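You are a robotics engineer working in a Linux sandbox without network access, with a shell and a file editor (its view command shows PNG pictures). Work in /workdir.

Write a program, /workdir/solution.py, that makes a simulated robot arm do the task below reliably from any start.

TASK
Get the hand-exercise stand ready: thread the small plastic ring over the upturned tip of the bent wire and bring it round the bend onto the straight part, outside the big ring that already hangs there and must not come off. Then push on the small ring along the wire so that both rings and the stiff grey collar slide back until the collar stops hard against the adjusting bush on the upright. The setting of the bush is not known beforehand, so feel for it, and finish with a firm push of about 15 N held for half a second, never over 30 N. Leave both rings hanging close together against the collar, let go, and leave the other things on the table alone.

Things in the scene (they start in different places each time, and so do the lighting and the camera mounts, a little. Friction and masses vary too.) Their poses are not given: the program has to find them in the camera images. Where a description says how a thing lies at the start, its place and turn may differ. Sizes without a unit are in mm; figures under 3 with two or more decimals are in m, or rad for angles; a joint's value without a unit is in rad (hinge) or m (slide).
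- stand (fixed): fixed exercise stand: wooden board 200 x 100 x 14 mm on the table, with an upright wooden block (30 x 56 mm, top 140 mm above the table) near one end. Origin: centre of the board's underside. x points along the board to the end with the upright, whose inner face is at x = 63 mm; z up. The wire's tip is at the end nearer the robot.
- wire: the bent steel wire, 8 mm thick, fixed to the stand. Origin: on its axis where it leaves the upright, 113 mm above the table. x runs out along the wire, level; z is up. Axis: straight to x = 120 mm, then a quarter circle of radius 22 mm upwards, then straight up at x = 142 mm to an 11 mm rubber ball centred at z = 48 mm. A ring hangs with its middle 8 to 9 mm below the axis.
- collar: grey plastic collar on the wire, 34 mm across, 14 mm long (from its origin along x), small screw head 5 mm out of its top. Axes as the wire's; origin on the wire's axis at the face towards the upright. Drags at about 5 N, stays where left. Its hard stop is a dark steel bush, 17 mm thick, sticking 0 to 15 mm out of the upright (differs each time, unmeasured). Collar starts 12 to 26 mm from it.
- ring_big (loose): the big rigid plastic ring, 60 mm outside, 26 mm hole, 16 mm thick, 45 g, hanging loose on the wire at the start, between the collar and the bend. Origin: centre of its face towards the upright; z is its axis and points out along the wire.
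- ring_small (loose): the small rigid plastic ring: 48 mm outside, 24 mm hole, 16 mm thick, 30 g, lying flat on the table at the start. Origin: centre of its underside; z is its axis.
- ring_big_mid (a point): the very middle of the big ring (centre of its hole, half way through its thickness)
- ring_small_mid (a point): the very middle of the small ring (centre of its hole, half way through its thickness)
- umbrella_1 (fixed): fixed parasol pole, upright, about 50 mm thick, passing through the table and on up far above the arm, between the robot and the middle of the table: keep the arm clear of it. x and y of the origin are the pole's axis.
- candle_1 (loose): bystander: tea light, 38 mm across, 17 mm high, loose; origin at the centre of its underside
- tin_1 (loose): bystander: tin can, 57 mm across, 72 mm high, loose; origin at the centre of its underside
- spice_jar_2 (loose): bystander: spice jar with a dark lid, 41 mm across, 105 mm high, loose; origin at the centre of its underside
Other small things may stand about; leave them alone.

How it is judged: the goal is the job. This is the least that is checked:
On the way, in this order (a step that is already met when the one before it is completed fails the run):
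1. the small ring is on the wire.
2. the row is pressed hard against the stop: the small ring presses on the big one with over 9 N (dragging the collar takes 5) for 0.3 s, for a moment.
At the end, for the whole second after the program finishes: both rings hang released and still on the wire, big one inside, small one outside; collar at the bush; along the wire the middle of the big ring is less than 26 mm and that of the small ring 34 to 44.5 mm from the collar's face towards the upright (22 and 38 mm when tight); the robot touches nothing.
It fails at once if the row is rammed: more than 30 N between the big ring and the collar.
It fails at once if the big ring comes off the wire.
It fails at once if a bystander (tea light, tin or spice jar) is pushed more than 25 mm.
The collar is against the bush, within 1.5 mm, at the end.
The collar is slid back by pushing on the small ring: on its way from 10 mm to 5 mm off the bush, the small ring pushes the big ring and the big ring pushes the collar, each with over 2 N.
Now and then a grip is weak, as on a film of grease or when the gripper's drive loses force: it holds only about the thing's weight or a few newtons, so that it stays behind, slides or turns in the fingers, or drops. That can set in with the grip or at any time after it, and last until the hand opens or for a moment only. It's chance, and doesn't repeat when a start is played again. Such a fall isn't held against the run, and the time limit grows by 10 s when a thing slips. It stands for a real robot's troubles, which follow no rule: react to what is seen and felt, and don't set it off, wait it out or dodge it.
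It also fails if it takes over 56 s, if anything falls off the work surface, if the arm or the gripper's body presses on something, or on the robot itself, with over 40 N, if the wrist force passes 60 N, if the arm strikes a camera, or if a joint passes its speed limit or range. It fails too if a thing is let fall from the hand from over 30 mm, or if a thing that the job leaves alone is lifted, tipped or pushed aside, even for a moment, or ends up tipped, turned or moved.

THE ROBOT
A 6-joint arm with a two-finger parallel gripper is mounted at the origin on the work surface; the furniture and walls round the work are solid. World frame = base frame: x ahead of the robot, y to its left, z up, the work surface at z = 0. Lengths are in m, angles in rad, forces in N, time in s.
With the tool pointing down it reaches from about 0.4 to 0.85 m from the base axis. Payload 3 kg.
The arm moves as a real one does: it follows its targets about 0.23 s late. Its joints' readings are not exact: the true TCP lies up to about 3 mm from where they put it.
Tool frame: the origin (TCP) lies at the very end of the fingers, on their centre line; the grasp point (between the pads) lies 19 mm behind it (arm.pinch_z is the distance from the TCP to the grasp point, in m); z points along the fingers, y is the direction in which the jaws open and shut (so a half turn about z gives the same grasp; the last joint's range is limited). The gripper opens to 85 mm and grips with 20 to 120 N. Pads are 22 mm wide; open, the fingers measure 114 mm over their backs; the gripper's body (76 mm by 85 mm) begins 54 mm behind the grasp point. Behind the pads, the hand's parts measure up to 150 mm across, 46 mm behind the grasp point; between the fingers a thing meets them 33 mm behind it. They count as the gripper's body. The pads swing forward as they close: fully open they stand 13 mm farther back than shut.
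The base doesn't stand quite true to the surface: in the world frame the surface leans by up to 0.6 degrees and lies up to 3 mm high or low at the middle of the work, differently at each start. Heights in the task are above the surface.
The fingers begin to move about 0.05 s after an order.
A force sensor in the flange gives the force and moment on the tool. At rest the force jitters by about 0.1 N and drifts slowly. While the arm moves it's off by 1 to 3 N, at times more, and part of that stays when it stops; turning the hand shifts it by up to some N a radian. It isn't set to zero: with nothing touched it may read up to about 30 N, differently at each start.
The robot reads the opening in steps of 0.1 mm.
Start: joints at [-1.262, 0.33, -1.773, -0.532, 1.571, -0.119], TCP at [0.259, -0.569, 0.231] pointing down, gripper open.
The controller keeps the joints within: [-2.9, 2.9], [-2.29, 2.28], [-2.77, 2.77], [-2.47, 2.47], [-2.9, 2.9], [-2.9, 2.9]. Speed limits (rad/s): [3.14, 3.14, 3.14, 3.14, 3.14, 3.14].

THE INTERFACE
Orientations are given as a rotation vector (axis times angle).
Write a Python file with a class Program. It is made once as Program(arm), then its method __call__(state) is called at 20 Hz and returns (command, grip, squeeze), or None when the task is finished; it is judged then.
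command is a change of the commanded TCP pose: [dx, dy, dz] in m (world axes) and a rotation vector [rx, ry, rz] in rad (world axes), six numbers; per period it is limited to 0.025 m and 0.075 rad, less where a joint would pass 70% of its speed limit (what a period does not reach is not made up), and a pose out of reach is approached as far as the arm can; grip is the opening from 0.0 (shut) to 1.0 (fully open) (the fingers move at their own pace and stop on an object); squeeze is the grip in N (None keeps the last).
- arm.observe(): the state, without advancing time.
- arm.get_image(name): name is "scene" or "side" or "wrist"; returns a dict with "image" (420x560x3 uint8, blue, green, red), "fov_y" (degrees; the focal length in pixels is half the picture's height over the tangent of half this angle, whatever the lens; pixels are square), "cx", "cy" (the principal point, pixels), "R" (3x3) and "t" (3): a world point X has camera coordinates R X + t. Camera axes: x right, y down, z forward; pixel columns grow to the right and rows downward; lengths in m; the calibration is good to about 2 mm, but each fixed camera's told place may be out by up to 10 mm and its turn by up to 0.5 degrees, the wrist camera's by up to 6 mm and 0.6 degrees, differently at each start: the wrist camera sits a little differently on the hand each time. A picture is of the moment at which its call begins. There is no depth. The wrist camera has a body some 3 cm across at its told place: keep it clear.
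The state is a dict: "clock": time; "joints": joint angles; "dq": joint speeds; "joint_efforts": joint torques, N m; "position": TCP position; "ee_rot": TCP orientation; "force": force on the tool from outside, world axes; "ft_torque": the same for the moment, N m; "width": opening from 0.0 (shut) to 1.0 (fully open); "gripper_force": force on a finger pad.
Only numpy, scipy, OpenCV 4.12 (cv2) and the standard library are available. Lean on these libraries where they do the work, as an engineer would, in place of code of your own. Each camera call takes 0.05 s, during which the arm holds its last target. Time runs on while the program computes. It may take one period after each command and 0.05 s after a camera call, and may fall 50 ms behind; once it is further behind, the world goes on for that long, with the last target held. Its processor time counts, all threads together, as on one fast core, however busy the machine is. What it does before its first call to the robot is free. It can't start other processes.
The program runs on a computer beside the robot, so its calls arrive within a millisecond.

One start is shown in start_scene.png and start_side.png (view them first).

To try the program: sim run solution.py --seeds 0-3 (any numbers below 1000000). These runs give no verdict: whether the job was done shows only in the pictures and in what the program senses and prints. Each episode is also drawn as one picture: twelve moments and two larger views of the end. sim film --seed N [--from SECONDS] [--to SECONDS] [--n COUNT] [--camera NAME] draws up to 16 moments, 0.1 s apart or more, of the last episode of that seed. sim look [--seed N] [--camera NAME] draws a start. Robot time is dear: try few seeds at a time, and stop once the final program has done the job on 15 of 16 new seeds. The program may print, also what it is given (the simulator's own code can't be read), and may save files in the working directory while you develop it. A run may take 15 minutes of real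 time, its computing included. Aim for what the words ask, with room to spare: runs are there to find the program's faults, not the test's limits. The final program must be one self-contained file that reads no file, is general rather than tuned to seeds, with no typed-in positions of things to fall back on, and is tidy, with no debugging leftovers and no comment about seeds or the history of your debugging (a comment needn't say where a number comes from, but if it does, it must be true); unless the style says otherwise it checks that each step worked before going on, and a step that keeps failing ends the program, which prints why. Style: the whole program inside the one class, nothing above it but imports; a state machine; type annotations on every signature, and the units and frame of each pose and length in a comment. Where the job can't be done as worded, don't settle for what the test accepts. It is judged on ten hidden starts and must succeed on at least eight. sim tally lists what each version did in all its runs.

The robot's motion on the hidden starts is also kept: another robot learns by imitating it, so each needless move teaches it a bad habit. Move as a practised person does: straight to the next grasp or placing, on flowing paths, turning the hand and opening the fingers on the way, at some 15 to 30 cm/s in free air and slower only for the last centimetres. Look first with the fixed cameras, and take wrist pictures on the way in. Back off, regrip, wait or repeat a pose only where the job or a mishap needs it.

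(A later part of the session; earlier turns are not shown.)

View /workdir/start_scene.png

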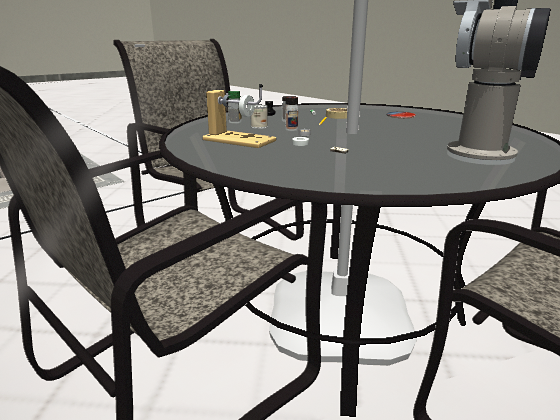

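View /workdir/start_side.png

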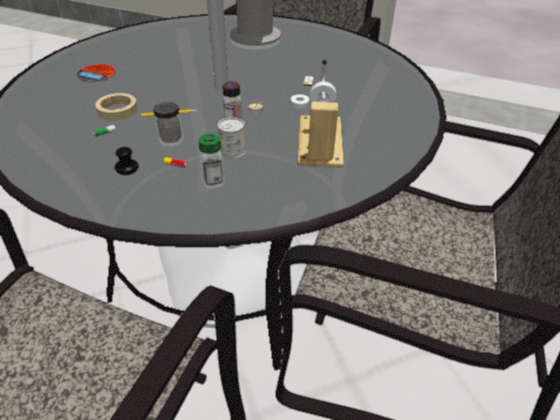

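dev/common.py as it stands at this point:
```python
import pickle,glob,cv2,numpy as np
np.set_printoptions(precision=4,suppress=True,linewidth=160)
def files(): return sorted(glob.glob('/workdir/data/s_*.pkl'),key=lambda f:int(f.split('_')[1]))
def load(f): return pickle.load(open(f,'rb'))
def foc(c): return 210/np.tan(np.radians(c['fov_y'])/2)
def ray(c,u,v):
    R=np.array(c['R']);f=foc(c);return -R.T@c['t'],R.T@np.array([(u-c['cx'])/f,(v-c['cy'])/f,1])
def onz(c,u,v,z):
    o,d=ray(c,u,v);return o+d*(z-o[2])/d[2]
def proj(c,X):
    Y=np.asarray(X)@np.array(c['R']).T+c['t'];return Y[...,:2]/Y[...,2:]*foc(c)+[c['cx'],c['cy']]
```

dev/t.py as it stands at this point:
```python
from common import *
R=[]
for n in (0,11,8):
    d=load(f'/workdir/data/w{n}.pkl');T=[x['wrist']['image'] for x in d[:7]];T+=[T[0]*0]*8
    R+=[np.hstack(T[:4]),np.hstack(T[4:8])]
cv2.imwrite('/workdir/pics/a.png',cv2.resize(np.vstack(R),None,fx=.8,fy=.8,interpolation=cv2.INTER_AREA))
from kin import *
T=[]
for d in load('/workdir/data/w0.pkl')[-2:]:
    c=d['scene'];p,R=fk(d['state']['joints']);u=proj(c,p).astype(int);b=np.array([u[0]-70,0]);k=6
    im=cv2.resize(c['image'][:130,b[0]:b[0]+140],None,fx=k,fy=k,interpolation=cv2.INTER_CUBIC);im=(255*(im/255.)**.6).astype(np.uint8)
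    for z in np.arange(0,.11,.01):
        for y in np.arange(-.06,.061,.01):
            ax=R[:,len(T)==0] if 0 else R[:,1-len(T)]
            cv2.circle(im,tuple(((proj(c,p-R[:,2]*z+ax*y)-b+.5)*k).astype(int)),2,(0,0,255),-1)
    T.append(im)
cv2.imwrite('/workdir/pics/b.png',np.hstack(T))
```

```bash
cd /workdir; cat > solution.py <<'E'
import itertools
from typing import Any, Generator, Optional

import cv2
import numpy as np
from scipy.interpolate import BSpline
from scipy.ndimage import binary_fill_holes, gaussian_filter1d
from scipy.optimize import least_squares
from scipy.spatial.transform import Rotation


class Program:
    """Threads the small ring onto the bent wire and pushes the row home against the bush.

    States: locate -> approach -> grasp -> carry -> thread -> release -> slide -> press ->
    withdraw, with search as the way back after a lost ring. Each state is a generator that
    yields once per control period and returns the name of the next state.

    Lengths are in m, angles in rad, forces in N, times in s. Frames:
      world   the robot's base frame.
      tool    origin at the TCP, z along the fingers, y across the jaws, x towards the camera.
      wire    origin where the wire leaves the upright, x out along the wire, z up.
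      camera  x right, y down, z forward.
    A pose is a pair (position, rotation matrix) of the tool in the world frame. At the wire,
    "pitch" leans the hand's body towards the tip and "roll" leans it sideways, away from the
    pole. "Lean" is the angle between the hand and the axis of the ring it holds.
    """

    Array = np.ndarray
    Pose = tuple[np.ndarray, np.ndarray]
    State = Generator[None, None, Optional[str]]
    Wait = Generator[None, None, None]

    PERIOD = 0.05
    UP = np.array([0.0, 0.0, 1.0])

    # Arm links, m, fitted to the joint and TCP readings.
    SHOULDER, UPPER_ARM, FOREARM, WRIST, OFFSET, HAND = 0.2755, 0.3619, 0.3148, 0.232, 0.0742, 0.2269
    JOINT_RANGE = np.array([2.9, 2.28, 2.77, 2.47, 2.9, 2.9])
    FLANGE = np.array([[0.0, 0, 1], [0, -1, 0], [1, 0, 0]])
    # Spheres that cover the hand and its camera: centre x, y, z and radius, tool frame, m.
    HAND_SPHERES = 0.001 * np.array(
        [[0, y * side, z, r] for side in (-1, 1)
         for y, z, r in ((39, -16, 13), (40, -34, 14), (50, -58, 20), (54, -88, 20))]
        + [[0, 0, -92, 28], [0, 0, -135, 43], [65, 0, -141, 24], [0, 0, -190, 42], [0, 0, -260, 46]])
    FULL_OPENING, PAD_HALF = 0.085, 0.011   # jaw travel and half a pad's width, m
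    PICK_OPENING, FREE_OPENING, FORK_OPENING = 0.066, 0.060, 0.027   # between the pads, m
    SQUEEZE = 40.0

    # The small ring: outer radius, hole radius and half thickness, m.
    RING_R, HOLE_R, RING_HALF = 0.024, 0.012, 0.008
    POLE_R, POLE_SEEN_R = 0.025, 0.020   # radius kept clear of, and radius in the pictures, m
    # The stand, wire frame, m.
    WIRE_HEIGHT, BEND_X, BEND_R, BALL_R = 0.113, 0.120, 0.022, 0.0055
    BALL = np.array([0.142, 0.0, 0.048])
    BOARD = np.array(list(itertools.product((-0.037, 0.163), (-0.05, 0.05), (-0.113, -0.099))))
    UPRIGHT = np.array(list(itertools.product((-0.03, 0.0), (-0.028, 0.028), (-0.099, 0.027))))
    # Where the small ring's outer face can be (wire frame x, m): on first moving the collar,
    # at the farthest; and with the row against the bush, nearest and farthest.
    DRAG_FROM, STOP_NEAR, STOP_FAR = 0.087, 0.046, 0.061

    FAST, ACCELERATION = 0.28, 0.6   # TCP speed in free air, m/s, and its change, m/s^2
    FIRM_PUSH = 15.0
    TRIES = 4

    def __init__(self, arm: Any) -> None:
        self.arm = arm
        self.states = {"locate": self._locate, "approach": self._approach, "grasp": self._grasp,
                       "carry": self._carry, "thread": self._thread, "release": self._release,
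                       "slide": self._slide, "press": self._press, "withdraw": self._withdraw,
                       "search": self._search}
        self.state_name: Optional[str] = "locate"
        self.state = self._locate()
        self.visits = dict.fromkeys(self.states, 0)
        self.now: dict = {}                    # the robot's latest readings
        self.sent: Optional[tuple] = None      # pose commanded so far
        self.goal: Optional[tuple] = None      # pose to command in this period
        self.path: Optional[tuple] = None      # times and joint angles of the move under way
        self.path_time = self.last_clock = 0.0
        self.give = np.zeros(3)                # shift that yields to contact, world, m
        self.opening = self.FULL_OPENING       # between the pads, m
        self.zero_force = np.zeros(3)          # the sensor's reading with nothing touched, world
        self.stand = np.zeros(4)               # wire frame's origin (world, m) and heading
        self.first_stand = np.zeros(4)         # the same, as the fixed cameras gave it
        self.ring = np.zeros(3)                # middle of the lying ring, world, m
        self.pole = np.zeros(2)                # pole's axis, world x and y, m
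        self.mount = (np.eye(3), np.zeros(3))  # told map from the tool to the wrist camera frame
        self.mount_error = np.zeros(6)         # its error: shift, m, and turn, camera frame
        self.held = np.zeros(3)                # held ring: tool frame x and z, m, and lean
        self.sightings: list = []              # wrist measurements, see _sight
        self.fixed_views: list = []
        self.plan: dict = {}                   # the hand's chosen angles

    def __call__(self, state: dict) -> Optional[tuple[Array, float, float]]:
        self.now = state
        if self.sent is None:
            self.sent = self.goal = self._forward(np.asarray(state["joints"]))
        while self.state_name is not None:
            try:
                next(self.state)
                return self._command(), self.opening / self.FULL_OPENING, self.SQUEEZE
            except StopIteration as done:
                self._enter(done.value)
        return None

    def _enter(self, name: Optional[str]) -> None:
        if name is not None:
            self.visits[name] += 1
            if self.visits[name] > self.TRIES:
                name = self._stop(f"the step '{name}' was tried {self.TRIES} times in vain")
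            else:
                self.state = self.states[name]()
        self.state_name = name

    def _stop(self, why: str) -> None:
        print(f"Stopped in '{self.state_name}': {why}.")

    # ------------------------------------------------------------------ states

    def _locate(self) -> State:
        """Find the pole, stand and ring with the fixed cameras, and fold the arm past the pole."""
        self.fixed_views = [self._picture("scene"), self._picture("side")]
        pole = self._find_pole(self.fixed_views, np.mgrid[0.3:0.55:0.005, -0.2:0.25:0.005])
        if pole is None:
            return self._stop("the pole is not to be seen")
        self.pole = pole
        bearing = np.arctan2(pole[1], pole[0])
        reach = np.linalg.norm(pole) - 0.18   # of the folded arm, along its plane, m
        gate = [self._in_arm_plane(bearing - 0.85, reach + 0.06, 0.30, 0.0),
                self._in_arm_plane(bearing - 0.45, reach, 0.32, 0.05),
                self._in_arm_plane(bearing + 0.05, reach, 0.33, 0.3)]
        self._glide(gate, self.FAST)
        yield
        if not self._find_stand():
            return self._stop("the stand is not to be seen")
        yield
        ring = self._spot_ring(self.fixed_views, self.stand[:2] - 0.1, 0.35, self.RING_HALF)
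        if ring is None:
            return self._stop("the small ring is not to be seen")
        self.ring = ring
        self._glide(gate + [self._lookout()], self.FAST)
        return "approach"

    def _approach(self) -> State:
        """Take wrist pictures on the way to the lookout, and choose how to hold the ring."""
        views, seen = [], False
        for time_left in (0.95, 0.7, 0.45):
            while self._time_left() > time_left:
                yield
            views.append(self._picture("wrist"))
            self._sight_fingers(views[-1])
            self._sight_stand(views[-1])
            self._adjust()
            yield
            seen |= self._sight_ring(views[-1], 0.05)
        if not seen:
            return "search"
        self._adjust()
        yield
        near = np.mgrid[-0.04:0.04:0.002, -0.04:0.04:0.002] + self.pole[:, None, None]
        pole = self._find_pole(self.fixed_views + views, near)
        self.pole = self.pole if pole is None else pole
        yield
        clutter = self._map_clutter(views + self.fixed_views[1:])
        yield
        return "grasp" if self._choose_angles(clutter) else self._stop("no clear way to the ring")

    def _grasp(self) -> State:
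        """Come down on the ring, correcting by one more picture, and close on its rim."""
        self.opening = self.PICK_OPENING
        start_height = self.goal[0][2] - self.ring[2]
        heights = [h for h in (0.19, 0.12) if h < start_height] + [0.06, 0.02, 0.0]
        self._glide([self._inverse(*self._pick_pose(h)) for h in heights],
                    [self.FAST] * (len(heights) - 3) + [0.2, 0.1, 0.05])
        while self.now["position"][2] - self.ring[2] > 0.13:
            yield
        view = self._picture("wrist")
        self._sight_ring(view, 0.0)
        self._sight_stand(view)
        yield
        self._adjust()
        self._glide([self._inverse(*self._pick_pose(h)) for h in (0.03, 0.012, 0.0)], [0.15, 0.08, 0.04])
        self.zero_force = self.now["force"].copy()
        while not self._arrived(0.003):
            if np.linalg.norm(self._force()) > 12.0:
                return "search"
            yield
        self.opening = 0.0
        yield from self._until_jaws_rest()
        if not self._holding():
            return "search"
        position, rotation = self._measured()
        middle = rotation.T @ (self.ring - position)
        self.held = np.array([middle[0], middle[2], self.plan["lean"]])
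        return "carry"

    def _carry(self) -> State:
        """Lift the ring and bring it over the ball, measuring both on the way."""
        above, turn = self._ring_pose(self.BALL + [0, 0, 0.036], self.plan["entry"])
        lifted = self._pick_pose(0.0)[0]
        lifted[2] = above[2] + 0.005
        side = np.clip(self._to_wire(lifted)[1], -0.03, 0.03)
        before = above + self._wire_axes() @ [0.04, side, 0.008]
        way = [self._inverse(*self._pick_pose(0.05)), self._inverse(*self._pick_pose(0.12)),
               self._off_pole(self._inverse(lifted, self._pick_pose(0.0)[1])),
               self._off_pole(self._inverse(before, turn)), self._inverse(above, turn)]
        self._glide(way, [0.2, self.FAST, self.FAST, 0.15, 0.08])
        for time_left in (0.8, 0.5, 0.2):
            while self._time_left() > time_left:
                if not self._holding():
                    return "search"
                yield
            view = self._picture("wrist")
            self._sight_stand(view)
            self._adjust()
            yield
        if not self._holding() or not self._measure_held(view):
            return "search"
        return "thread"

    def _thread(self) -> State:
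        """Lower the ring over the ball and turn it round the bend, yielding to light contact."""
        self._glide(*self._thread_path())
        while not self._arrived(0.0015):
            yield
        return "release"

    def _release(self) -> State:
        """Let the ring hang, and set the fingers astride the wire behind it."""
        self.opening = self.FREE_OPENING
        while self._width() < 2 * self.RING_R + 0.004:
            yield
        self._glide([self._inverse(*self._fork_pose(0.140))], 0.08)
        while not self._arrived(0.004):
            yield
        self.opening = self.FORK_OPENING
        yield from self._until_jaws_rest()
        if self._width() > self.FORK_OPENING + 0.004:
            return "release"
        return "slide"

    def _slide(self) -> State:
        """Push the row along the wire until the force shows the collar has met the bush."""
        self.path = None
        x = 0.140   # of the fingers' leading edge, wire frame, m
        calm = []
        while x > self.STOP_NEAR - 0.008:
            x -= self.PERIOD * np.interp(x, [self.STOP_FAR + 0.004, 0.075, 0.1], [0.006, 0.025, 0.05])
            self.goal = self._fork_pose(x)
            yield
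            if self._fork_x() > self.DRAG_FROM + 0.004:
                calm.append(self.now["force"])
                self.zero_force = np.median(calm[-5:], axis=0)
            if self._push() > 9.5:
                return "press"
        return self._stop("no stop was felt where the bush can be")

    def _press(self) -> State:
        """Hold the firm push."""
        x = self._fork_x()
        for _ in range(50):
            self.goal = self._fork_pose(x)
            yield
            x -= np.clip(0.00001 * (self.FIRM_PUSH - self._push()), -0.0003, 0.0002)
        return "withdraw"

    def _withdraw(self) -> State:
        """Back off the ring, rise clear of the wire and look at the result."""
        position, rotation = self.goal
        back = position + 0.008 * self._wire_axes()[:, 0]
        self._glide([self._inverse(back - rise * rotation[:, 2], rotation) for rise in (0.0, 0.02, 0.06)],
                    [0.04, 0.15, 0.2])
        while not self._arrived(0.005):
            yield
        self._picture("wrist")
        return None

    def _search(self) -> State:
        yield
        return self._stop("lost")

    # ------------------------------------------------------------------ readings

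    def _measured(self) -> Pose:
        return self._forward(np.asarray(self.now["joints"]))

    def _width(self) -> float:
        return self.now["width"] * self.FULL_OPENING

    def _holding(self) -> bool:
        return abs(self._width() - 2 * self.RING_R) < 0.004

    def _force(self) -> Array:
        return self.now["force"] - self.zero_force

    def _push(self) -> float:
        """Force with which the hand pushes along the wire."""
        return float(self._force() @ self._wire_axes()[:, 0])

    def _fork_x(self) -> float:
        """Where the fingers' leading edge is along the wire, wire frame, m."""
        position, rotation = self._measured()
        return float(self._to_wire(position + self.PAD_HALF * rotation[:, 0] - self.give)[0])

    def _until_jaws_rest(self) -> Wait:
        widths = []
        while len(widths) < 4 or abs(widths[-1] - widths[-2]) > 0.0003:
            yield
            widths.append(self._width())

    # ------------------------------------------------------------------ kinematics

    @staticmethod
    def _turn(axis: int, angle: Any) -> Array:
        """Rotation matrices about the x, y or z axis, for an angle or an array of angles."""
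        matrix = np.zeros(np.shape(angle) + (3, 3))
        i, j = (axis + 1) % 3, (axis + 2) % 3
        matrix[..., axis, axis] = 1.0
        matrix[..., i, i] = matrix[..., j, j] = np.cos(angle)
        matrix[..., j, i] = np.sin(angle)
        matrix[..., i, j] = -np.sin(angle)
        return matrix

    def _links(self, q: Array) -> tuple[Array, Array, Array]:
        """Elbow, wrist joint and wrist centre in the arm's plane (out, left, up), m."""
        pitches = np.cumsum(q[..., 1:4] * [1, -1, 1], axis=-1)
        steps = np.stack([np.sin(pitches), 0 * pitches, np.cos(pitches)], -1)
        ends = np.cumsum(steps * [[self.UPPER_ARM], [self.FOREARM], [self.WRIST]], -2) + self.SHOULDER * self.UP
        return ends[..., 0, :], ends[..., 1, :], ends[..., 2, :] + [0, self.OFFSET, 0]

    def _forward(self, q: Array) -> Pose:
        base = self._turn(2, q[..., 0])
        rotation = (base @ self._turn(1, q[..., 1] - q[..., 2] + q[..., 3])
                    @ self._turn(2, q[..., 4] - np.pi / 2) @ self.FLANGE @ self._turn(2, q[..., 5]))
        return np.matvec(base, self._links(q)[2]) + self.HAND * rotation[..., 2], rotation

    def _inverse(self, position: Array, rotation: Array) -> Array:
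        """Joint angles, elbow up, for a pose or an array of poses."""
        centre = position - self.HAND * rotation[..., 2]
        out = np.sqrt(centre[..., 0] ** 2 + centre[..., 1] ** 2 - self.OFFSET ** 2)
        q1 = np.arctan2(centre[..., 1], centre[..., 0]) - np.arctan2(self.OFFSET, out)
        local = self._turn(2, -q1) @ rotation
        pitch, q5 = np.arctan2(-local[..., 2, 2], local[..., 0, 2]), np.arccos(-local[..., 1, 2])
        spin = (self._turn(1, pitch) @ self._turn(2, q5 - np.pi / 2) @ self.FLANGE).mT @ local
        x, z = out - self.WRIST * np.sin(pitch), centre[..., 2] - self.SHOULDER - self.WRIST * np.cos(pitch)
        a, b = self.UPPER_ARM, self.FOREARM
        bend = np.arccos(np.clip((x * x + z * z - a * a - b * b) / (2 * a * b), -1, 1))
        q2 = np.arctan2(x, z) - np.arctan2(b * np.sin(bend), a + b * np.cos(bend))
        return np.stack([q1, q2, -bend, pitch - q2 - bend, q5, np.arctan2(spin[..., 1, 0], spin[..., 0, 0])], -1)

    def _in_arm_plane(self, bearing: float, reach: float, height: float, outward: float) -> Array:
        """Joint angles with the TCP at a reach and height (m) and the fingers tipped outward."""
        base = self._turn(2, bearing)
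        return self._inverse(base @ [reach, self.OFFSET, height], base @ self._turn(1, -outward) * [1, -1, -1])

    def _spheres(self, q: Array) -> tuple[Array, Array]:
        """Centres (world, m) and radii of the spheres that cover the hand and the wrist link."""
        position, rotation = self._forward(q)
        hand = position[..., None, :] + self.HAND_SPHERES[:, :3] @ rotation.mT
        _, joint, centre = self._links(q)
        joint = joint + [0, self.OFFSET, 0]
        link = joint[..., None, :] + np.linspace(0, 1, 8)[:, None] * (centre - joint)[..., None, :]
        return (np.concatenate([hand, link @ self._turn(2, q[..., 0]).mT], -2),
                np.r_[self.HAND_SPHERES[:, 3], np.full(8, 0.04)])

    def _pole_gap(self, q: Array) -> Array:
        """Least distance between the arm and the pole, m."""
        centres, radii = self._spheres(q)
        gap = (np.linalg.norm(centres[..., :2] - self.pole, axis=-1) - radii).min(-1)
        pole = self._turn(2, -q[..., 0])[..., :2, :2] @ self.pole
        elbow, joint, _ = self._links(q)
        # The joint housings are drums across the arm's plane: radius and both ends, m.
        for drum, radius, right, left in ((elbow, 0.06, -0.05, 0.15), (joint, 0.048, -0.065, 0.13)):
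            along = np.maximum(np.abs(pole[..., 0] - drum[..., 0]) - radius, 0)
            gap = np.minimum(gap, np.hypot(along, pole[..., 1] - np.clip(pole[..., 1], right, left)))
        along = pole[..., 0] - np.clip(pole[..., 0], 0, joint[..., 0])
        return np.minimum(gap, np.hypot(along, pole[..., 1]) - 0.04) - self.POLE_R

    def _off_pole(self, q: Array) -> Array:
        """The same joint angles, with the base turned on as far as needed to be well clear."""
        options = q + np.outer(np.arange(0, 0.6, 0.02), np.eye(6)[0])
        return options[np.argmax(np.minimum(self._pole_gap(options), 0.04))]

    # ------------------------------------------------------------------ motion

    def _glide(self, waypoints: list, speeds: Any) -> None:
        """Start a smooth move that rounds off the waypoints (joint angles) and ends at the last.

        It takes over the present velocity. Speeds are TCP limits at the waypoints, m/s.
        """
        points = [self._inverse(*self.goal)]
        if self._time_left() > 0:
            points.append(self._path_at(self.path_time + 0.15))
        moving = len(points) > 1
        speeds = np.broadcast_to(speeds, len(waypoints))
        speeds = np.r_[[speeds[0]] * len(points), speeds]
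        points = np.array(points + list(waypoints))
        degree = min(2, len(points) - 1)
        knots = np.r_[[0] * degree, np.linspace(0, 1, len(points) - degree + 1), [1] * degree]
        samples = BSpline(knots, np.c_[points, speeds], degree)(np.linspace(0, 1, 200))
        q, limit = samples[:, :6], samples[1:, 6]
        position, rotation = self._forward(q)
        shift = np.linalg.norm(np.diff(position, axis=0), axis=1)
        turn = np.linalg.norm(np.diff(rotation, axis=0), axis=(1, 2)) / np.sqrt(2)
        length = np.hypot(shift, 0.12 * turn) + 1e-9
        least_time = np.max([shift / limit, turn / np.minimum(0.95, 14 * limit),
                             np.abs(np.diff(q, axis=0)).max(1) / 1.3], axis=0) + 1e-9
        start = np.interp(self.path_time, self.path[0], self.path[2]) if moving else 0.0
        square = np.r_[start, (length / least_time)[1:], 0.0] ** 2
        gain = 2 * self.ACCELERATION * np.r_[0, np.cumsum(length)]
        square = np.minimum.accumulate(square - gain) + gain
        square = np.minimum.accumulate((square + gain)[::-1])[::-1] - gain
        speed = np.sqrt(np.maximum(square, 1e-10))
        self.path = (np.r_[0, np.cumsum(2 * length / (speed[1:] + speed[:-1]))], q, speed)
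        self.path_time = 0.0

    def _path_at(self, time: float) -> Array:
        return np.array([np.interp(time, self.path[0], joint) for joint in self.path[1].T])

    def _time_left(self) -> float:
        return -np.inf if self.path is None else self.path[0][-1] - self.path_time

    def _arrived(self, tolerance: float) -> bool:
        """Whether the move is over and the lagging arm has come within the tolerance (m)."""
        miss = np.linalg.norm(self.now["position"] - self.sent[0])
        return self._time_left() <= 0 and (miss < tolerance or self._time_left() < -0.6)

    def _command(self) -> Array:
        """Advance along the path, making up some of the time that pictures took."""
        if self.path is not None:
            self.path_time += np.clip(self.now["clock"] - self.last_clock, self.PERIOD, 1.5 * self.PERIOD)
            self.goal = self._forward(self._path_at(self.path_time))
        self.last_clock = self.now["clock"]
        shift = self.goal[0] + self.give - self.sent[0]
        turn = Rotation.from_matrix(self.goal[1] @ self.sent[1].T).as_rotvec()
        scale = 1 / max(1.0, np.linalg.norm(shift) / 0.024, np.linalg.norm(turn) / 0.074)
        self.sent = (self.sent[0] + scale * shift, Rotation.from_rotvec(scale * turn).as_matrix() @ self.sent[1])
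        return scale * np.r_[shift, turn]

    # ------------------------------------------------------------------ poses and planning

    def _wire_axes(self) -> Array:
        return self._turn(2, self.stand[3])

    def _from_wire(self, points: Array, stand: Optional[Array] = None) -> Array:
        stand = self.stand if stand is None else stand
        return points @ self._turn(2, stand[3]).T + stand[:3]

    def _to_wire(self, points: Array) -> Array:
        return (points - self.stand[:3]) @ self._wire_axes()

    def _at_wire(self, pitch: Any, roll: Any) -> Array:
        """The tool's rotation with the jaws across the wire and the camera towards the upright."""
        return self._wire_axes() @ self._turn(0, roll) @ self._turn(1, pitch) * [-1, 1, -1]

    def _lookout(self) -> Array:
        """Joint angles from which the wrist camera sees the ring and the wire's tip."""
        aim = 0.7 * self.ring + 0.3 * self._from_wire(self.BALL)   # world, m
        bearing = np.arctan2(aim[1], aim[0]) - self.OFFSET / np.linalg.norm(aim[:2])
        return self._off_pole(self._in_arm_plane(bearing, np.linalg.norm(aim[:2]) - 0.06, 0.25, 0.3))

    def _pick_poses(self, heading: Any, lean: Any, height: float) -> Pose:
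        """Poses a height (m) above the grasp, in which the pads' lowest corners clear the table."""
        heading, lean = np.broadcast_arrays(heading, lean)
        rotation = self._turn(2, heading) @ self._turn(1, lean) * [1, -1, -1]
        rise = 0.0035 + self.PAD_HALF * np.abs(np.sin(lean)) - self.RING_HALF + height
        pad_end = np.matvec(self._turn(2, heading), np.stack([-0.01 * np.sin(lean), 0 * lean, rise], -1))
        return self.ring + pad_end + self._pad_setback(2 * self.RING_R) * rotation[..., 2], rotation

    def _pick_pose(self, height: float) -> Pose:
        return self._pick_poses(self.plan["heading"], self.plan["lean"], height)

    @staticmethod
    def _pad_setback(width: float) -> float:
        """How far the pads' ends stand behind the TCP at an opening, m: they swing on a link."""
        return 0.0572 - np.sqrt(0.0575 ** 2 - (width / 2 - 0.0055) ** 2)

    def _ring_pose(self, middle: Array, tilt: float) -> Pose:
        """The pose that puts the held ring's middle at a point (wire frame, m), tilted from flat."""
        rotation = self._at_wire(tilt - self.held[2], self.plan["roll"])
        return self._from_wire(middle) - rotation @ [self.held[0], 0, self.held[1]], rotation

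    def _on_bend(self, angle: Any) -> Array:
        """The point of the wire's axis an angle round the bend from its top, wire frame, m."""
        return np.stack([self.BEND_X + self.BEND_R * np.cos(angle), 0 * angle,
                         self.BEND_R * (1 - np.sin(angle))], -1)

    def _thread_path(self) -> tuple[list, list]:
        """Waypoints and speeds from above the ball, down the tip and round the bend."""
        entry, last = self.plan["entry"], self.plan["bend_pitch"] + self.held[2]
        axis = self._turn(0, self.plan["roll"]) @ self._turn(1, entry) @ self.UP
        mouth = self.RING_HALF * axis * [1, 1, 0]   # centres the hole's lower rim on the ball, m
        stops = [(self.BALL + mouth + [0, 0, 0.03], entry, 0.08), (self.BALL + mouth + [0, 0, 0.02], entry, 0.04),
                 (self.BALL + mouth + [0, 0, 0.01], entry, 0.03), (self.BALL, entry, 0.035),
                 (self.BALL - [0, 0, 0.014], entry, 0.05)]
        stops += [(self._on_bend(share * min(last + 0.42, np.pi / 2)), entry + share * (last - entry), 0.04)
                  for share in np.linspace(0, 1, 7)]
        return [self._inverse(*self._ring_pose(*stop[:2])) for stop in stops], [stop[2] for stop in stops]

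    def _fork_poses(self, x: float, pitch: Any, roll: Any, end_roll: Any) -> Pose:
        """Poses with the fingers astride the wire and their leading edge at x (wire frame, m).

        While the ball is between the fingers the hand rolls only a little, and shares the gap
        between the ball and the wire; once past the ball it may roll further.
        """
        past = np.clip((0.09 - x) / 0.022, 0, 1)
        rotation = self._at_wire(pitch, roll + past * (end_roll - roll))
        edge = np.stack(np.broadcast_arrays(x, (1 - past) * 0.022 * np.sin(roll), -0.001 - 0.002 * past), -1)
        return self._from_wire(edge) - self.PAD_HALF * rotation[..., 0], rotation

    def _fork_pose(self, x: float) -> Pose:
        return self._fork_poses(x, self.plan["push_pitch"], self.plan["roll"], self.plan["end_roll"])

    @staticmethod
    def _crowding(gap: Array, wanted: float) -> Array:
        """Cost of a gap (m) that is less than the wanted one."""
        return (np.maximum(wanted - gap, 0) / 0.008) ** 2

    def _strain(self, pose: Pose) -> Array:
        """Cost of poses that are near the pole or near the end of a joint's range."""
        q = self._inverse(*pose)
        return self._crowding(self._pole_gap(q), 0.03) + 1e3 * (np.abs(q) > self.JOINT_RANGE - 0.08).any(-1)

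    def _clutter_gap(self, q: Array, clutter: tuple) -> Array:
        """Least distance (m) from the hand to the stand and the other things, on a way down."""
        corner, cell, layers = clutter
        centres, radii = self._spheres(q)
        bottoms = centres[..., 2] - radii
        index = np.clip(np.rint((centres[..., :2] - corner) / cell).astype(int), 0, len(layers[0][1]) - 1)
        gaps = [np.maximum(distance[index[..., 0], index[..., 1]] - radii, bottoms - top) for top, distance in layers]
        local = self._to_wire(centres)
        # The stand's tall parts as rounded walls: from x, to x, half width and top, wire frame, m.
        for start, end, half, top in ((0.142, 0.142, 0.006, 0.054), (-0.015, 0.1, 0.031, 0.027)):
            distance = np.hypot(local[..., 0] - np.clip(local[..., 0], start, end), local[..., 1]) - half
            gaps.append(np.maximum(distance - radii, local[..., 2] - radii - top))
        return np.min(gaps, axis=(0, -1))

    def _choose_angles(self, clutter: tuple) -> bool:
        """Choose the hand's angles for the whole job: clear of everything, and otherwise plain."""
        lean = np.radians([-20, -10, 0, 10, 20, 30, 40])[:, None]
        heading = np.arctan2(self.ring[1], self.ring[0]) + np.radians(np.arange(-130, 131, 10))
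        low = self._inverse(*self._pick_poses(heading, lean, 0.0))
        gap = self._clutter_gap(low, clutter)
        pick = (self._strain(self._pick_poses(heading, lean, 0.0)) + self._strain(self._pick_poses(heading, lean, 0.13))
                + 2 * self._crowding(gap, 0.018) + (lean / 0.5) ** 2 + (low[..., 5] / 1.0) ** 2)

        lean, roll, entry, bend, push, end_roll = np.ix_(lean[:, 0], *map(np.radians, (
            [0, 7, 13], [0, 9, 18], [15, 22, 29, 36], [0, 8, 16], [0, 7, 13, 20, 27, 34])))
        tilt = bend + lean
        cost = (pick.min(1).reshape(lean.shape) + (entry ** 2 + roll ** 2) / 0.3 ** 2
                + (np.maximum(1.1 - tilt, 0) / 0.35) ** 2 + ((bend - push) / 0.5) ** 2 + ((end_roll - roll) / 0.4) ** 2
                + self._strain((self._from_wire(self.BALL + [0, 0, 0.025]), self._at_wire(entry - lean, roll)))
                + self._strain((self._from_wire(self._on_bend(0.0)), self._at_wire(entry - lean, roll)))
                + self._strain((self._from_wire(self._on_bend(1.2)) - 0.008 * self.UP, self._at_wire(bend, roll)))
                + sum(self._strain(self._fork_poses(x, push, roll, end_roll)) for x in (0.14, 0.09, 0.075, 0.046)))
        best = np.unravel_index(cost.argmin(), cost.shape)
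        names = ("lean", "roll", "entry", "bend_pitch", "push_pitch", "end_roll")
        self.plan = {name: float(values.flat[i])
                     for name, values, i in zip(names, (lean, roll, entry, bend, push, end_roll), best)}
        self.plan["heading"] = float(heading[pick[best[0]].argmin()])
        self.dbg = (cost.min(), gap[best[0], pick[best[0]].argmin()])
        return cost.min() < 100

    # ------------------------------------------------------------------ pictures

    def _picture(self, name: str) -> dict:
        """A picture with its told camera pose ("R", "t": world to camera frame) and focal length."""
        view = dict(self.arm.get_image(name), name=name)
        view["focal"] = view["image"].shape[0] / 2 / np.tan(np.radians(view["fov_y"]) / 2)
        view["centre"] = np.array([view["cx"], view["cy"]])
        if name == "wrist" and not self.sightings:
            position, rotation = self._measured()
            self.mount = (view["R"] @ rotation, view["R"] @ position + view["t"])
        return view

    def _camera(self, view: dict) -> tuple[Array, Array]:
        """The map from the view's frame to the camera frame, with the wrist mount corrected."""
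        if view["name"] != "wrist":
            return view["R"], view["t"]
        turn = Rotation.from_rotvec(self.mount_error[3:]).as_matrix()
        return turn @ view["R"], turn @ view["t"] + self.mount_error[:3]

    def _on_hand(self, view: dict) -> dict:
        """The same wrist view, for points given in the tool frame."""
        return dict(view, R=self.mount[0], t=self.mount[1])

    def _eye(self, view: dict) -> Array:
        rotation, shift = self._camera(view)
        return -rotation.T @ shift

    def _project(self, view: dict, points: Array) -> Array:
        rotation, shift = self._camera(view)
        local = points @ rotation.T + shift
        return local[..., :2] / np.maximum(local[..., 2:], 1e-3) * view["focal"] + view["centre"]

    @staticmethod
    def _sample(image: Array, pixels: Array, outside: float = 0.0) -> Array:
        return cv2.remap(image, pixels.astype(np.float32), None, cv2.INTER_LINEAR, borderValue=(outside,) * 4)

    @staticmethod
    def _unit(vectors: Array) -> Array:
        return vectors / (np.linalg.norm(vectors, axis=-1, keepdims=True) + 1e-12)

    def _contrast(self, image: Array, pixels: Array, across: Array) -> Array:
        """Colour step over an edge at the pixels, between a pixel offset either way."""
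        return self._sample(image, pixels + across) - self._sample(image, pixels - across)

    def _find_pole(self, views: list, grid: Array) -> Optional[Array]:
        """The place in a grid (world x and y, m) where both of the pole's edges show best."""
        places = grid.reshape(2, -1).T
        heights = np.linspace(0.02, 0.3, 10)[:, None] * self.UP
        score = np.zeros(len(places))
        for view in views:
            image = cv2.GaussianBlur(view["image"], (0, 0), 1.0).astype(np.float32)
            sideways = self._unit(places - self._eye(view)[:2]) @ [[0, 1, 0], [-1, 0, 0]]
            axis = (places @ np.eye(2, 3))[:, None] + heights
            left, right = (self._project(view, axis + side * self.POLE_SEEN_R * sideways[:, None]) for side in (-1, 1))
            across = 1.5 * self._unit(right[:, :1] - left[:, :1])
            steps = []
            for edge in (left, right):
                inside = ((edge > 3) & (edge < np.array(image.shape[1::-1]) - 4)).all(-1)
                step = np.clip(self._contrast(image, edge, across) @ np.ones(3, np.float32), -45, 45)
                steps.append(np.abs((step * inside).sum(1)) / np.maximum(inside.sum(1), 4))
            score += (steps[0] * steps[1]) ** 0.25
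        return places[score.argmax()] if score.max() > 4.0 else None

    def _find_stand(self) -> bool:
        """Fit the outline of the board and upright to the wooden patch in both fixed views."""
        bearings = np.linspace(0, 2 * np.pi, 24, endpoint=False)
        directions = np.array([np.cos(bearings), np.sin(bearings)])
        extents, across, through = [], [], []
        for view in self.fixed_views:
            colours = cv2.cvtColor(cv2.GaussianBlur(view["image"], (3, 3), 0), cv2.COLOR_BGR2HSV)
            wood = cv2.inRange(colours, (8, 75, 55), (26, 220, 255))
            for operation in (cv2.MORPH_OPEN, cv2.MORPH_CLOSE):
                wood = cv2.morphologyEx(wood, operation, np.ones((3, 3), np.uint8))
            patch = max(cv2.findContours(wood, cv2.RETR_EXTERNAL, cv2.CHAIN_APPROX_NONE)[0],
                        key=cv2.contourArea, default=None)
            if patch is None or cv2.contourArea(patch) < 200:
                return False
            extents.append((patch[:, 0] @ directions).max(0) + 0.3)
            ray = self._unit(view["R"].T @ np.r_[patch[:, 0].mean(0) - view["centre"], view["focal"]])
            across.append(np.eye(3) - np.outer(ray, ray))
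            through.append(across[-1] @ self._eye(view))
        middle = np.linalg.solve(sum(across), sum(through))   # of the wood, world, m
        corners = np.vstack([self.BOARD, self.UPRIGHT])

        def misfit(x: np.ndarray) -> np.ndarray:
            """x is the stand's place, then each picture's shift in pixels."""
            miss = np.concatenate([
                ((self._project(view, self._from_wire(corners, x[:4])) + shift) @ directions).max(0) - extent
                for view, shift, extent in zip(self.fixed_views, x[4:].reshape(2, 2), extents)])
            return np.r_[0.5 * np.sign(miss) * np.sqrt(np.log1p(miss ** 2)), x[4:] / 2.5,
                         (x[2] - self.WIRE_HEIGHT) / 0.003]

        start = np.r_[middle[:2] * 1.05, self.WIRE_HEIGHT, np.arctan2(-middle[1], -middle[0]), np.zeros(4)]
        fit = least_squares(misfit, start, x_scale=[0.003] * 3 + [0.03] + [1] * 4, max_nfev=20, ftol=1e-3)
        self.stand = self.first_stand = fit.x[:4]
        for view, shift in zip(self.fixed_views, fit.x[4:].reshape(2, 2)):
            view["centre"] = view["centre"] + shift
        return fit.cost < 20

    def _spot_ring(self, views: list, around: Array, radius: float, height: float) -> Optional[Array]:
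        """The likeliest white ring with its middle at a height, within a radius of a place (world, m)."""
        cell = 0.003
        span = np.arange(-radius - 0.04, radius + 0.04, cell)
        plane = np.stack(np.meshgrid(around[0] + span, around[1] + span, height + self.RING_HALF, indexing="ij"), -1)[:, :, 0]
        distance = cell * np.hypot(*np.mgrid[-12:13, -12:13])
        zones = (distance < 0.009, (distance > 0.014) & (distance < 0.022), (distance > 0.028) & (distance < 0.036))
        pattern = sum(weight * zone / zone.sum() for weight, zone in zip((-0.4, 1.0, -0.6), zones))
        scores = []
        for view in views:
            white = cv2.min(view["image"][..., 0], view["image"][..., 2])
            flat = self._sample(white, self._project(view, plane), float(np.median(white[::8, ::8])))
            scores.append(np.maximum(cv2.filter2D(flat.astype(np.float32), -1, pattern), 0))
        score = scores[0] + sum(0.7 * cv2.dilate(other, np.ones((9, 9))) for other in scores[1:])
        score[np.hypot(span, span[:, None]) > radius] = 0
        best = np.unravel_index(score.argmax(), score.shape)
        return plane[best] - self.RING_HALF * self.UP if score[best] > 25 * len(views) else None

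    def _ring_evidence(self, view: dict, image: Array, middles: Array, axes: Array, reach: float) -> Array:
        """How well the rims of rings with these middles (m) and axes lie on edges in the image."""
        eye = self._eye(view)
        axes = axes * np.sign(np.vecdot(eye - middles, axes))[:, None]
        first = self._unit(np.cross(axes, [0.3, 0.9, 0.3]))
        angles = np.linspace(0, 2 * np.pi, 28, endpoint=False)[:, None]
        radial = np.cos(angles) * first[:, None] + np.sin(angles) * np.cross(axes, first)[:, None]
        face = (middles + self.RING_HALF * axes)[:, None]
        rim = face + self.RING_R * radial
        wall_shows = np.vecdot(eye - rim, radial)[..., None] > 0
        outline = rim - wall_shows * 2 * self.RING_HALF * axes[:, None]
        pixels = self._project(view, np.concatenate([rim, outline, face + self.HOLE_R * radial], 1))
        tangent = self._unit(np.roll(pixels[:, :28], 1, 1) - np.roll(pixels[:, :28], -1, 1))
        step = self._contrast(image, pixels, np.tile(reach * tangent[..., ::-1] * [1, -1], (1, 3, 1)))
        return np.sqrt(np.abs(step) @ np.full(3, 1 / 3, np.float32)).mean(1)

    def _fit_ring(self, view: dict, place: Any, start: Array, steps: Array, counts: tuple) -> tuple[Array, float]:
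        """Search three numbers, coarse to fine; place turns them into a ring's middle and axis."""
        best = start
        for blur in (2.0, 1.2, 0.8, 0.8):
            image = cv2.GaussianBlur(view["image"].astype(np.float32), (0, 0), blur)
            options = best + steps * np.array(list(itertools.product(*(range(-n, n + 1) for n in counts))))
            evidence = self._ring_evidence(view, image, *place(options), blur)
            best, steps, counts = options[evidence.argmax()], steps / 2.5, (2, 2, 2)
        return best, float(evidence.max())

    def _measure_held(self, view: dict) -> bool:
        """Measure where the ring sits between the pads, and how it is turned there."""
        def place(x: np.ndarray) -> tuple[np.ndarray, np.ndarray]:
            zero = np.zeros(len(x))
            return np.c_[x[:, 0], zero, x[:, 1]], np.c_[np.sin(x[:, 2]), zero, np.cos(x[:, 2])]

        held, evidence = self._fit_ring(self._on_hand(view), place, self.held, np.array([0.001, 0.0015, 0.07]), (4, 3, 3))
        self.dbg = (held, evidence)
        if evidence < 2.5:
            return False
        self.held = held
        return True

    def _sight(self, view: dict, body: str, points: Array, pixels: Array, normals: Array, spread: float) -> None:
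        """Record that points of a body (its own frame, m) were seen at pixels, along the normals.

        The spread, in pixels, is how far such a measurement is trusted.
        """
        self.sightings.append((body, view["R"], view["t"], points, normals * view["focal"] / spread,
                               np.vecdot(pixels - view["centre"], normals) / spread))

    def _seek_edges(self, image: Array, pixels: Array, normals: Array, reach: int, least: float) -> tuple[Array, Array]:
        """The steepest fall in a one-channel image along each normal, and whether it is clear."""
        offsets = np.arange(-reach, reach + 0.1, 0.25)
        lines = pixels[:, None] + offsets[:, None] * normals[:, None]
        fall = -gaussian_filter1d(self._sample(image, lines), 4.0, axis=1, order=1) * 4
        inside = ((lines > 0) & (lines < np.array(image.shape[::-1]) - 1)).all((1, 2))
        return pixels + offsets[fall.argmax(1)][:, None] * normals, inside & (fall.max(1) > least)

    def _sight_fingers(self, view: dict) -> None:
        """The pads' dark faces against the table show where the camera really sits on the hand."""
        view, width = self._on_hand(view), self._width()
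        dark = -np.log(cv2.GaussianBlur(cv2.cvtColor(view["image"], cv2.COLOR_BGR2GRAY), (3, 3), 0) + np.float32(40))
        # Points on a pad's end and on its far edge (x, z from the end's middle, m), and the way out.
        marks = [(x, 0.0, 0.0, 1.0) for x in np.linspace(-0.005, 0.007, 5)]
        marks += [(-self.PAD_HALF, z, -1.0, 0.0) for z in np.linspace(-0.022, -0.008, 5)]
        points = np.array([[x, side * width / 2, z - self._pad_setback(width)] for side in (-1, 1) for x, z, _, _ in marks])
        out = np.array([[x, 0, z] for _, _, x, z in marks] * 2)
        pixels = self._project(view, points)
        normals = self._unit(self._project(view, points + 0.001 * np.cross(out, [0, 1, 0])) - pixels)[:, ::-1] * [1, -1]
        normals *= np.sign(np.vecdot(normals, self._project(view, points + 0.001 * out) - pixels))[:, None]
        found, clear = self._seek_edges(dark, pixels, normals, 8 if self.sightings else 26, 0.08)
        self._sight(view, "hand", points[clear], found[clear], normals[clear], 1.0)

    def _sight_stand(self, view: dict) -> None:
        """Measure the board's outline and the ball."""
        blue, _, red = cv2.split(cv2.GaussianBlur(view["image"], (3, 3), 0).astype(np.float32))
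        wood = (red - blue) / (red + blue + 1)
        points = np.array([[x, y, -0.100] for y in (-0.05, 0.05) for x in np.linspace(0.0, 0.15, 11)]
                          + [[0.163, y, -0.100] for y in np.linspace(-0.04, 0.04, 6)])
        out = np.repeat([[0, -1, 0], [0, 1, 0], [1, 0, 0]], [11, 11, 6], axis=0)
        points[np.vecdot(self._to_wire(self._eye(view)) - points, out) > 0, 2] = -0.112
        pixels = self._project(view, self._from_wire(points))
        along = self._project(view, self._from_wire(points + 0.001 * np.cross(out, self.UP))) - pixels
        normals = self._unit(along)[:, ::-1] * [1, -1]
        normals *= np.sign(np.vecdot(normals, self._project(view, self._from_wire(points + 0.001 * out)) - pixels))[:, None]
        known = any(sighting[0] == "stand" and len(sighting[3]) > 8 for sighting in self.sightings)
        found, clear = self._seek_edges(wood, pixels, normals, 9 if known else 22, 0.035)
        self._sight(view, "stand", points[clear], found[clear], normals[clear], 2.0)
        ball = self._find_ball(view)
        if ball is not None:
            self._sight(view, "ball", np.tile(self.BALL, (2, 1)), np.tile(ball, (2, 1)), np.eye(2), 0.5)

    def _find_ball(self, view: dict) -> Optional[Array]:
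        """The pixel at the middle of the black ball, if all of it shows near where it is expected."""
        ball = self._from_wire(self.BALL)
        radius = view["focal"] * self.BALL_R / (self._camera(view)[0][2] @ (ball - self._eye(view)))
        expected, half = self._project(view, ball), int(3.5 * radius) + 4
        if not 3 < radius < 30 or (np.abs(expected - view["centre"]) > view["centre"] - radius - 8).any():
            return None
        patch = cv2.getRectSubPix(view["image"], (2 * half + 1, 2 * half + 1), tuple(expected))
        bright = cv2.GaussianBlur(patch.max(2), (3, 3), 0)
        dark = (bright < 0.6 * np.median(view["image"][::8, ::8])).astype(np.uint8)
        dark = cv2.morphologyEx(dark, cv2.MORPH_OPEN, np.ones((3, 3), np.uint8))
        for outline in cv2.findContours(dark, cv2.RETR_EXTERNAL, cv2.CHAIN_APPROX_NONE)[0]:
            if len(outline) > 12:
                middle, sizes, _ = cv2.fitEllipse(outline)
                full = cv2.contourArea(outline) > 0.9 * np.pi / 4 * sizes[0] * sizes[1]
                if full and 0.75 < sizes[0] / (2 * radius) and sizes[1] / (2 * radius) < 1.25:
                    return expected + np.array(middle) - half
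        return None

    def _sight_ring(self, view: dict, radius: float) -> bool:
        """Measure the lying ring, first looking for it within a radius (m) if that is not zero."""
        guess = self._spot_ring([view], self.ring[:2], radius, self.ring[2]) if radius else self.ring
        if guess is None:
            return False
        sight = self._eye(view) - guess
        moves = np.array([[1, 0, 0], [0, 1, 0], sight / sight[2]])

        def place(x: np.ndarray) -> tuple[np.ndarray, np.ndarray]:
            return guess + x @ moves, np.tile(self.UP, (len(x), 1))

        shift, evidence = self._fit_ring(view, place, np.zeros(3), np.array([0.0012, 0.0012, 0.008]), (3, 3, 1))
        self.dbg = (guess + shift @ moves, evidence)
        if evidence < 3.0:
            return False
        if not any(sighting[0] == "ring" for sighting in self.sightings):
            self.ring = guess
        points = self.RING_R * np.array([[1, 0, 0], [0, 1, 0], [-1, 0, 0], [0, -1, 0]])
        pixels = self._project(view, guess + shift @ moves + points)
        self._sight(view, "ring", points, pixels, self._unit(pixels - pixels.mean(0)), 0.6)
        return True

    def _adjust(self) -> None:
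        """Fit the camera's mount, the stand and the ring to all wrist measurements together."""
        counts = [len(sighting[3]) for sighting in self.sightings]
        body, rotation, shift = (np.repeat([s[i] for s in self.sightings], counts, axis=0) for i in range(3))
        points, normals, seen = (np.concatenate([s[i] for s in self.sightings]) for i in range(3, 6))
        on_stand, on_ring = np.isin(body, ("stand", "ball"))[:, None], (body == "ring")[:, None]
        prior = np.r_[np.zeros(6), self.first_stand, self.ring]
        spread = np.array([0.004] * 3 + [0.006] * 3 + [0.015, 0.015, 0.004, 0.05] + [0.03] * 3)
        ring_rise = self.RING_HALF - self.WIRE_HEIGHT   # of its middle over the wire's origin, m

        def misfit(x: np.ndarray) -> np.ndarray:
            placed = np.where(on_stand, self._from_wire(points, x[6:10]), points + on_ring * x[10:])
            local = (np.matvec(rotation, placed) + shift) @ Rotation.from_rotvec(x[3:6]).as_matrix().T + x[:3]
            miss = np.vecdot(local[:, :2] / local[:, 2:], normals) - seen
            return np.r_[np.sign(miss) * 2 * np.sqrt(np.log1p((miss / 2) ** 2)), (x - prior) / spread,
                         (x[12] - x[8] - ring_rise) / 0.002]

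        fit = least_squares(misfit, np.r_[self.mount_error, self.stand, self.ring], x_scale=spread, max_nfev=12, ftol=1e-3)
        self.mount_error, self.stand, self.ring = fit.x[:6], fit.x[6:10], fit.x[10:]
        self.res = (body, fit.fun)

    def _map_clutter(self, views: list) -> tuple[Array, float, list]:
        """Distances (m) to low and to tall things round the ring, on a grid of world x and y.

        A place counts as taken unless some view sees bare table through it. Returns the grid's
        corner, its cell size, and for each class the height it is given and its distances.
        """
        cell, half = 0.003, 0.18
        span = np.arange(-half, half, cell)
        plane = self.ring + np.stack(np.meshgrid(span, span, -self.RING_HALF, indexing="ij"), -1)[:, :, 0]
        taken = np.ones((2, len(span), len(span)), bool)
        for view in views:
            image = cv2.GaussianBlur(view["image"], (3, 3), 0)
            pixels = self._project(view, plane)
            shows = ((pixels > 0) & (pixels < np.array(image.shape[1::-1]) - 1)).all(-1)
            table = np.median(self._sample(image, pixels)[shows][::7], axis=0)
            plain = cv2.inRange(image, table * 0.8, table * 1.22)
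            things = cv2.morphologyEx(~plain | cv2.Canny(image, 40, 70), cv2.MORPH_CLOSE, np.ones((5, 5), np.uint8))
            things = cv2.dilate(things, np.ones((3, 3) if view["name"] == "wrist" else (5, 5), np.uint8))
            for layer, height in enumerate((0.008, 0.06)):
                taken[layer] &= self._sample(things, self._project(view, plane + height * self.UP), 255) > 127
        taken &= np.hypot(span, span[:, None]) > self.RING_R + 0.012
        layers = []
        for cells, top in zip(taken, (0.022, 0.11)):
            solid = cv2.morphologyEx(binary_fill_holes(cells).astype(np.uint8), cv2.MORPH_OPEN, np.ones((3, 3), np.uint8))
            layers.append((top, cell * np.minimum(cv2.distanceTransform(1 - solid, cv2.DIST_L2, 5), len(span))))
        return plane[0, 0, :2], cell, layers
E
cat > dev/hook.py <<'E'

import pickle, time
Base = Program
class Program(Base):
    def __init__(self, arm):
        super().__init__(arm); self.L=[]; self.V=[]; self.M=[]; self.tag=None; np.set_printoptions(precision=4,suppress=True,linewidth=170)
    def snapshot(self):
        return {k:getattr(self,k) for k in ('stand','first_stand','ring','pole','mount','mount_error','held','plan')}
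    def __call__(self, s):
        t=time.process_time(); r=super().__call__(s)
        self.L.append(dict(s,name=self.state_name,sent=self.sent,cpu=time.process_time()-t,zero=self.zero_force.copy(),give=self.give.copy(),gap=float(self._pole_gap(s['joints'])),opening=self.opening,fx=self._fork_x(),push=self._push()))
        if r is None or len(self.L)%10==0: self.save()
        if r is None: print('tag',self.tag,'pole gap %.3f'%min(l['gap'] for l in self.L[5:]),'cpu max %.3f'%max(l['cpu'] for l in self.L))
        return r
    def save(self): pickle.dump(dict(L=self.L,M=self.M,end=self.snapshot()),open('/workdir/data/r_%s.pkl'%self.tag,'wb'))
    def _enter(self,n):
        print('%.2f %s'%(self.now['clock'],n),end=' | '); super()._enter(n)
    def _picture(self,n):
        v=super()._picture(n)
        if self.tag is None: self.tag='%06d'%(int(abs(v['t'][0])*1e7)%1000000)
        pickle.dump((v,self.now,self.state_name,self.snapshot()),open('/workdir/data/v_%s_%02d.pkl'%(self.tag,len(self.V)),'wb'));self.V.append(0)
        return v
    def _choose_angles(self,c):
        r=super()._choose_angles(c); self.M.append(c)
        print('\n plan',{k:round(np.degrees(v)) for k,v in self.plan.items()},'ring',self.ring,'pole',self.pole,'stand',self.stand); return r
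    def _fit_ring(self,*a):
        r=super()._fit_ring(*a); print('fit',r[0],'%.1f'%r[1],end=' '); return r
E
cat > dev/go.sh <<'E'
#!/bin/bash
cd /workdir; cat solution.py dev/hook.py $2 > dev/_dev.py; sim run dev/_dev.py --seeds $1
E
chmod +x dev/go.sh
cat > dev/off.py <<'E'
import sys,time;sys.path.insert(0,'/workdir')
from common import *
from solution import Program
class A:
    def get_image(s,n): return s.d[n]
def T(f,*a):
    t=time.time();r=f(*a);print('[%d]'%((time.time()-t)*1e3),end='');return r
if __name__=='__main__':
  for f in files():
    a=A();a.d=load(f);P=Program(a);s=a.d['state'];T(P,s);T(P,s);T(P,s)
    q=P.path[1];print(f[14:19],P.state_name,P.pole,P.stand,P.ring,'T %.1f gap %.3f'%(P.path[0][-1],P._pole_gap(q).min()),np.abs(q).max(0)[1:4])
  for n in (0,8,11):
    W=load(f'/workdir/data/w{n}.pkl');a=A();a.d=W[0];P=Program(a);s=a.d['state'];P(s);P(s);P(s);print(P.stand,P.ring,P.pole);vs=[]
    for k,d in enumerate(W[1:7]):
        a.d=d;P.now=d['state'];v=P._picture('wrist');vs.append(v)
        if k<3: T(P._sight_fingers,v)
        T(P._sight_stand,v);T(P._adjust);ok=T(P._sight_ring,v,.05 if k<3 else 0);P._adjust()
        b,r=P.res;print(ok,P.dbg,P.mount_error,P.stand,P.ring,{k:(int((b==k).sum()),round(float(np.abs(r[:len(b)][b==k]).mean()),2)) for k in set(b.tolist())})
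    near = np.mgrid[-0.04:0.04:0.002, -0.04:0.04:0.002] + P.pole[:, None, None]
    print(T(P._find_pole,P.fixed_views+vs[:3],near),P._find_pole(vs[:3],near))
    c=T(P._map_clutter,vs[:3]+P.fixed_views[1:]);T(P._choose_angles,c);print({k:round(np.degrees(v)) for k,v in P.plan.items()},P.dbg)
E
cd dev; OMP_NUM_THREADS=1 python3 off.py
```

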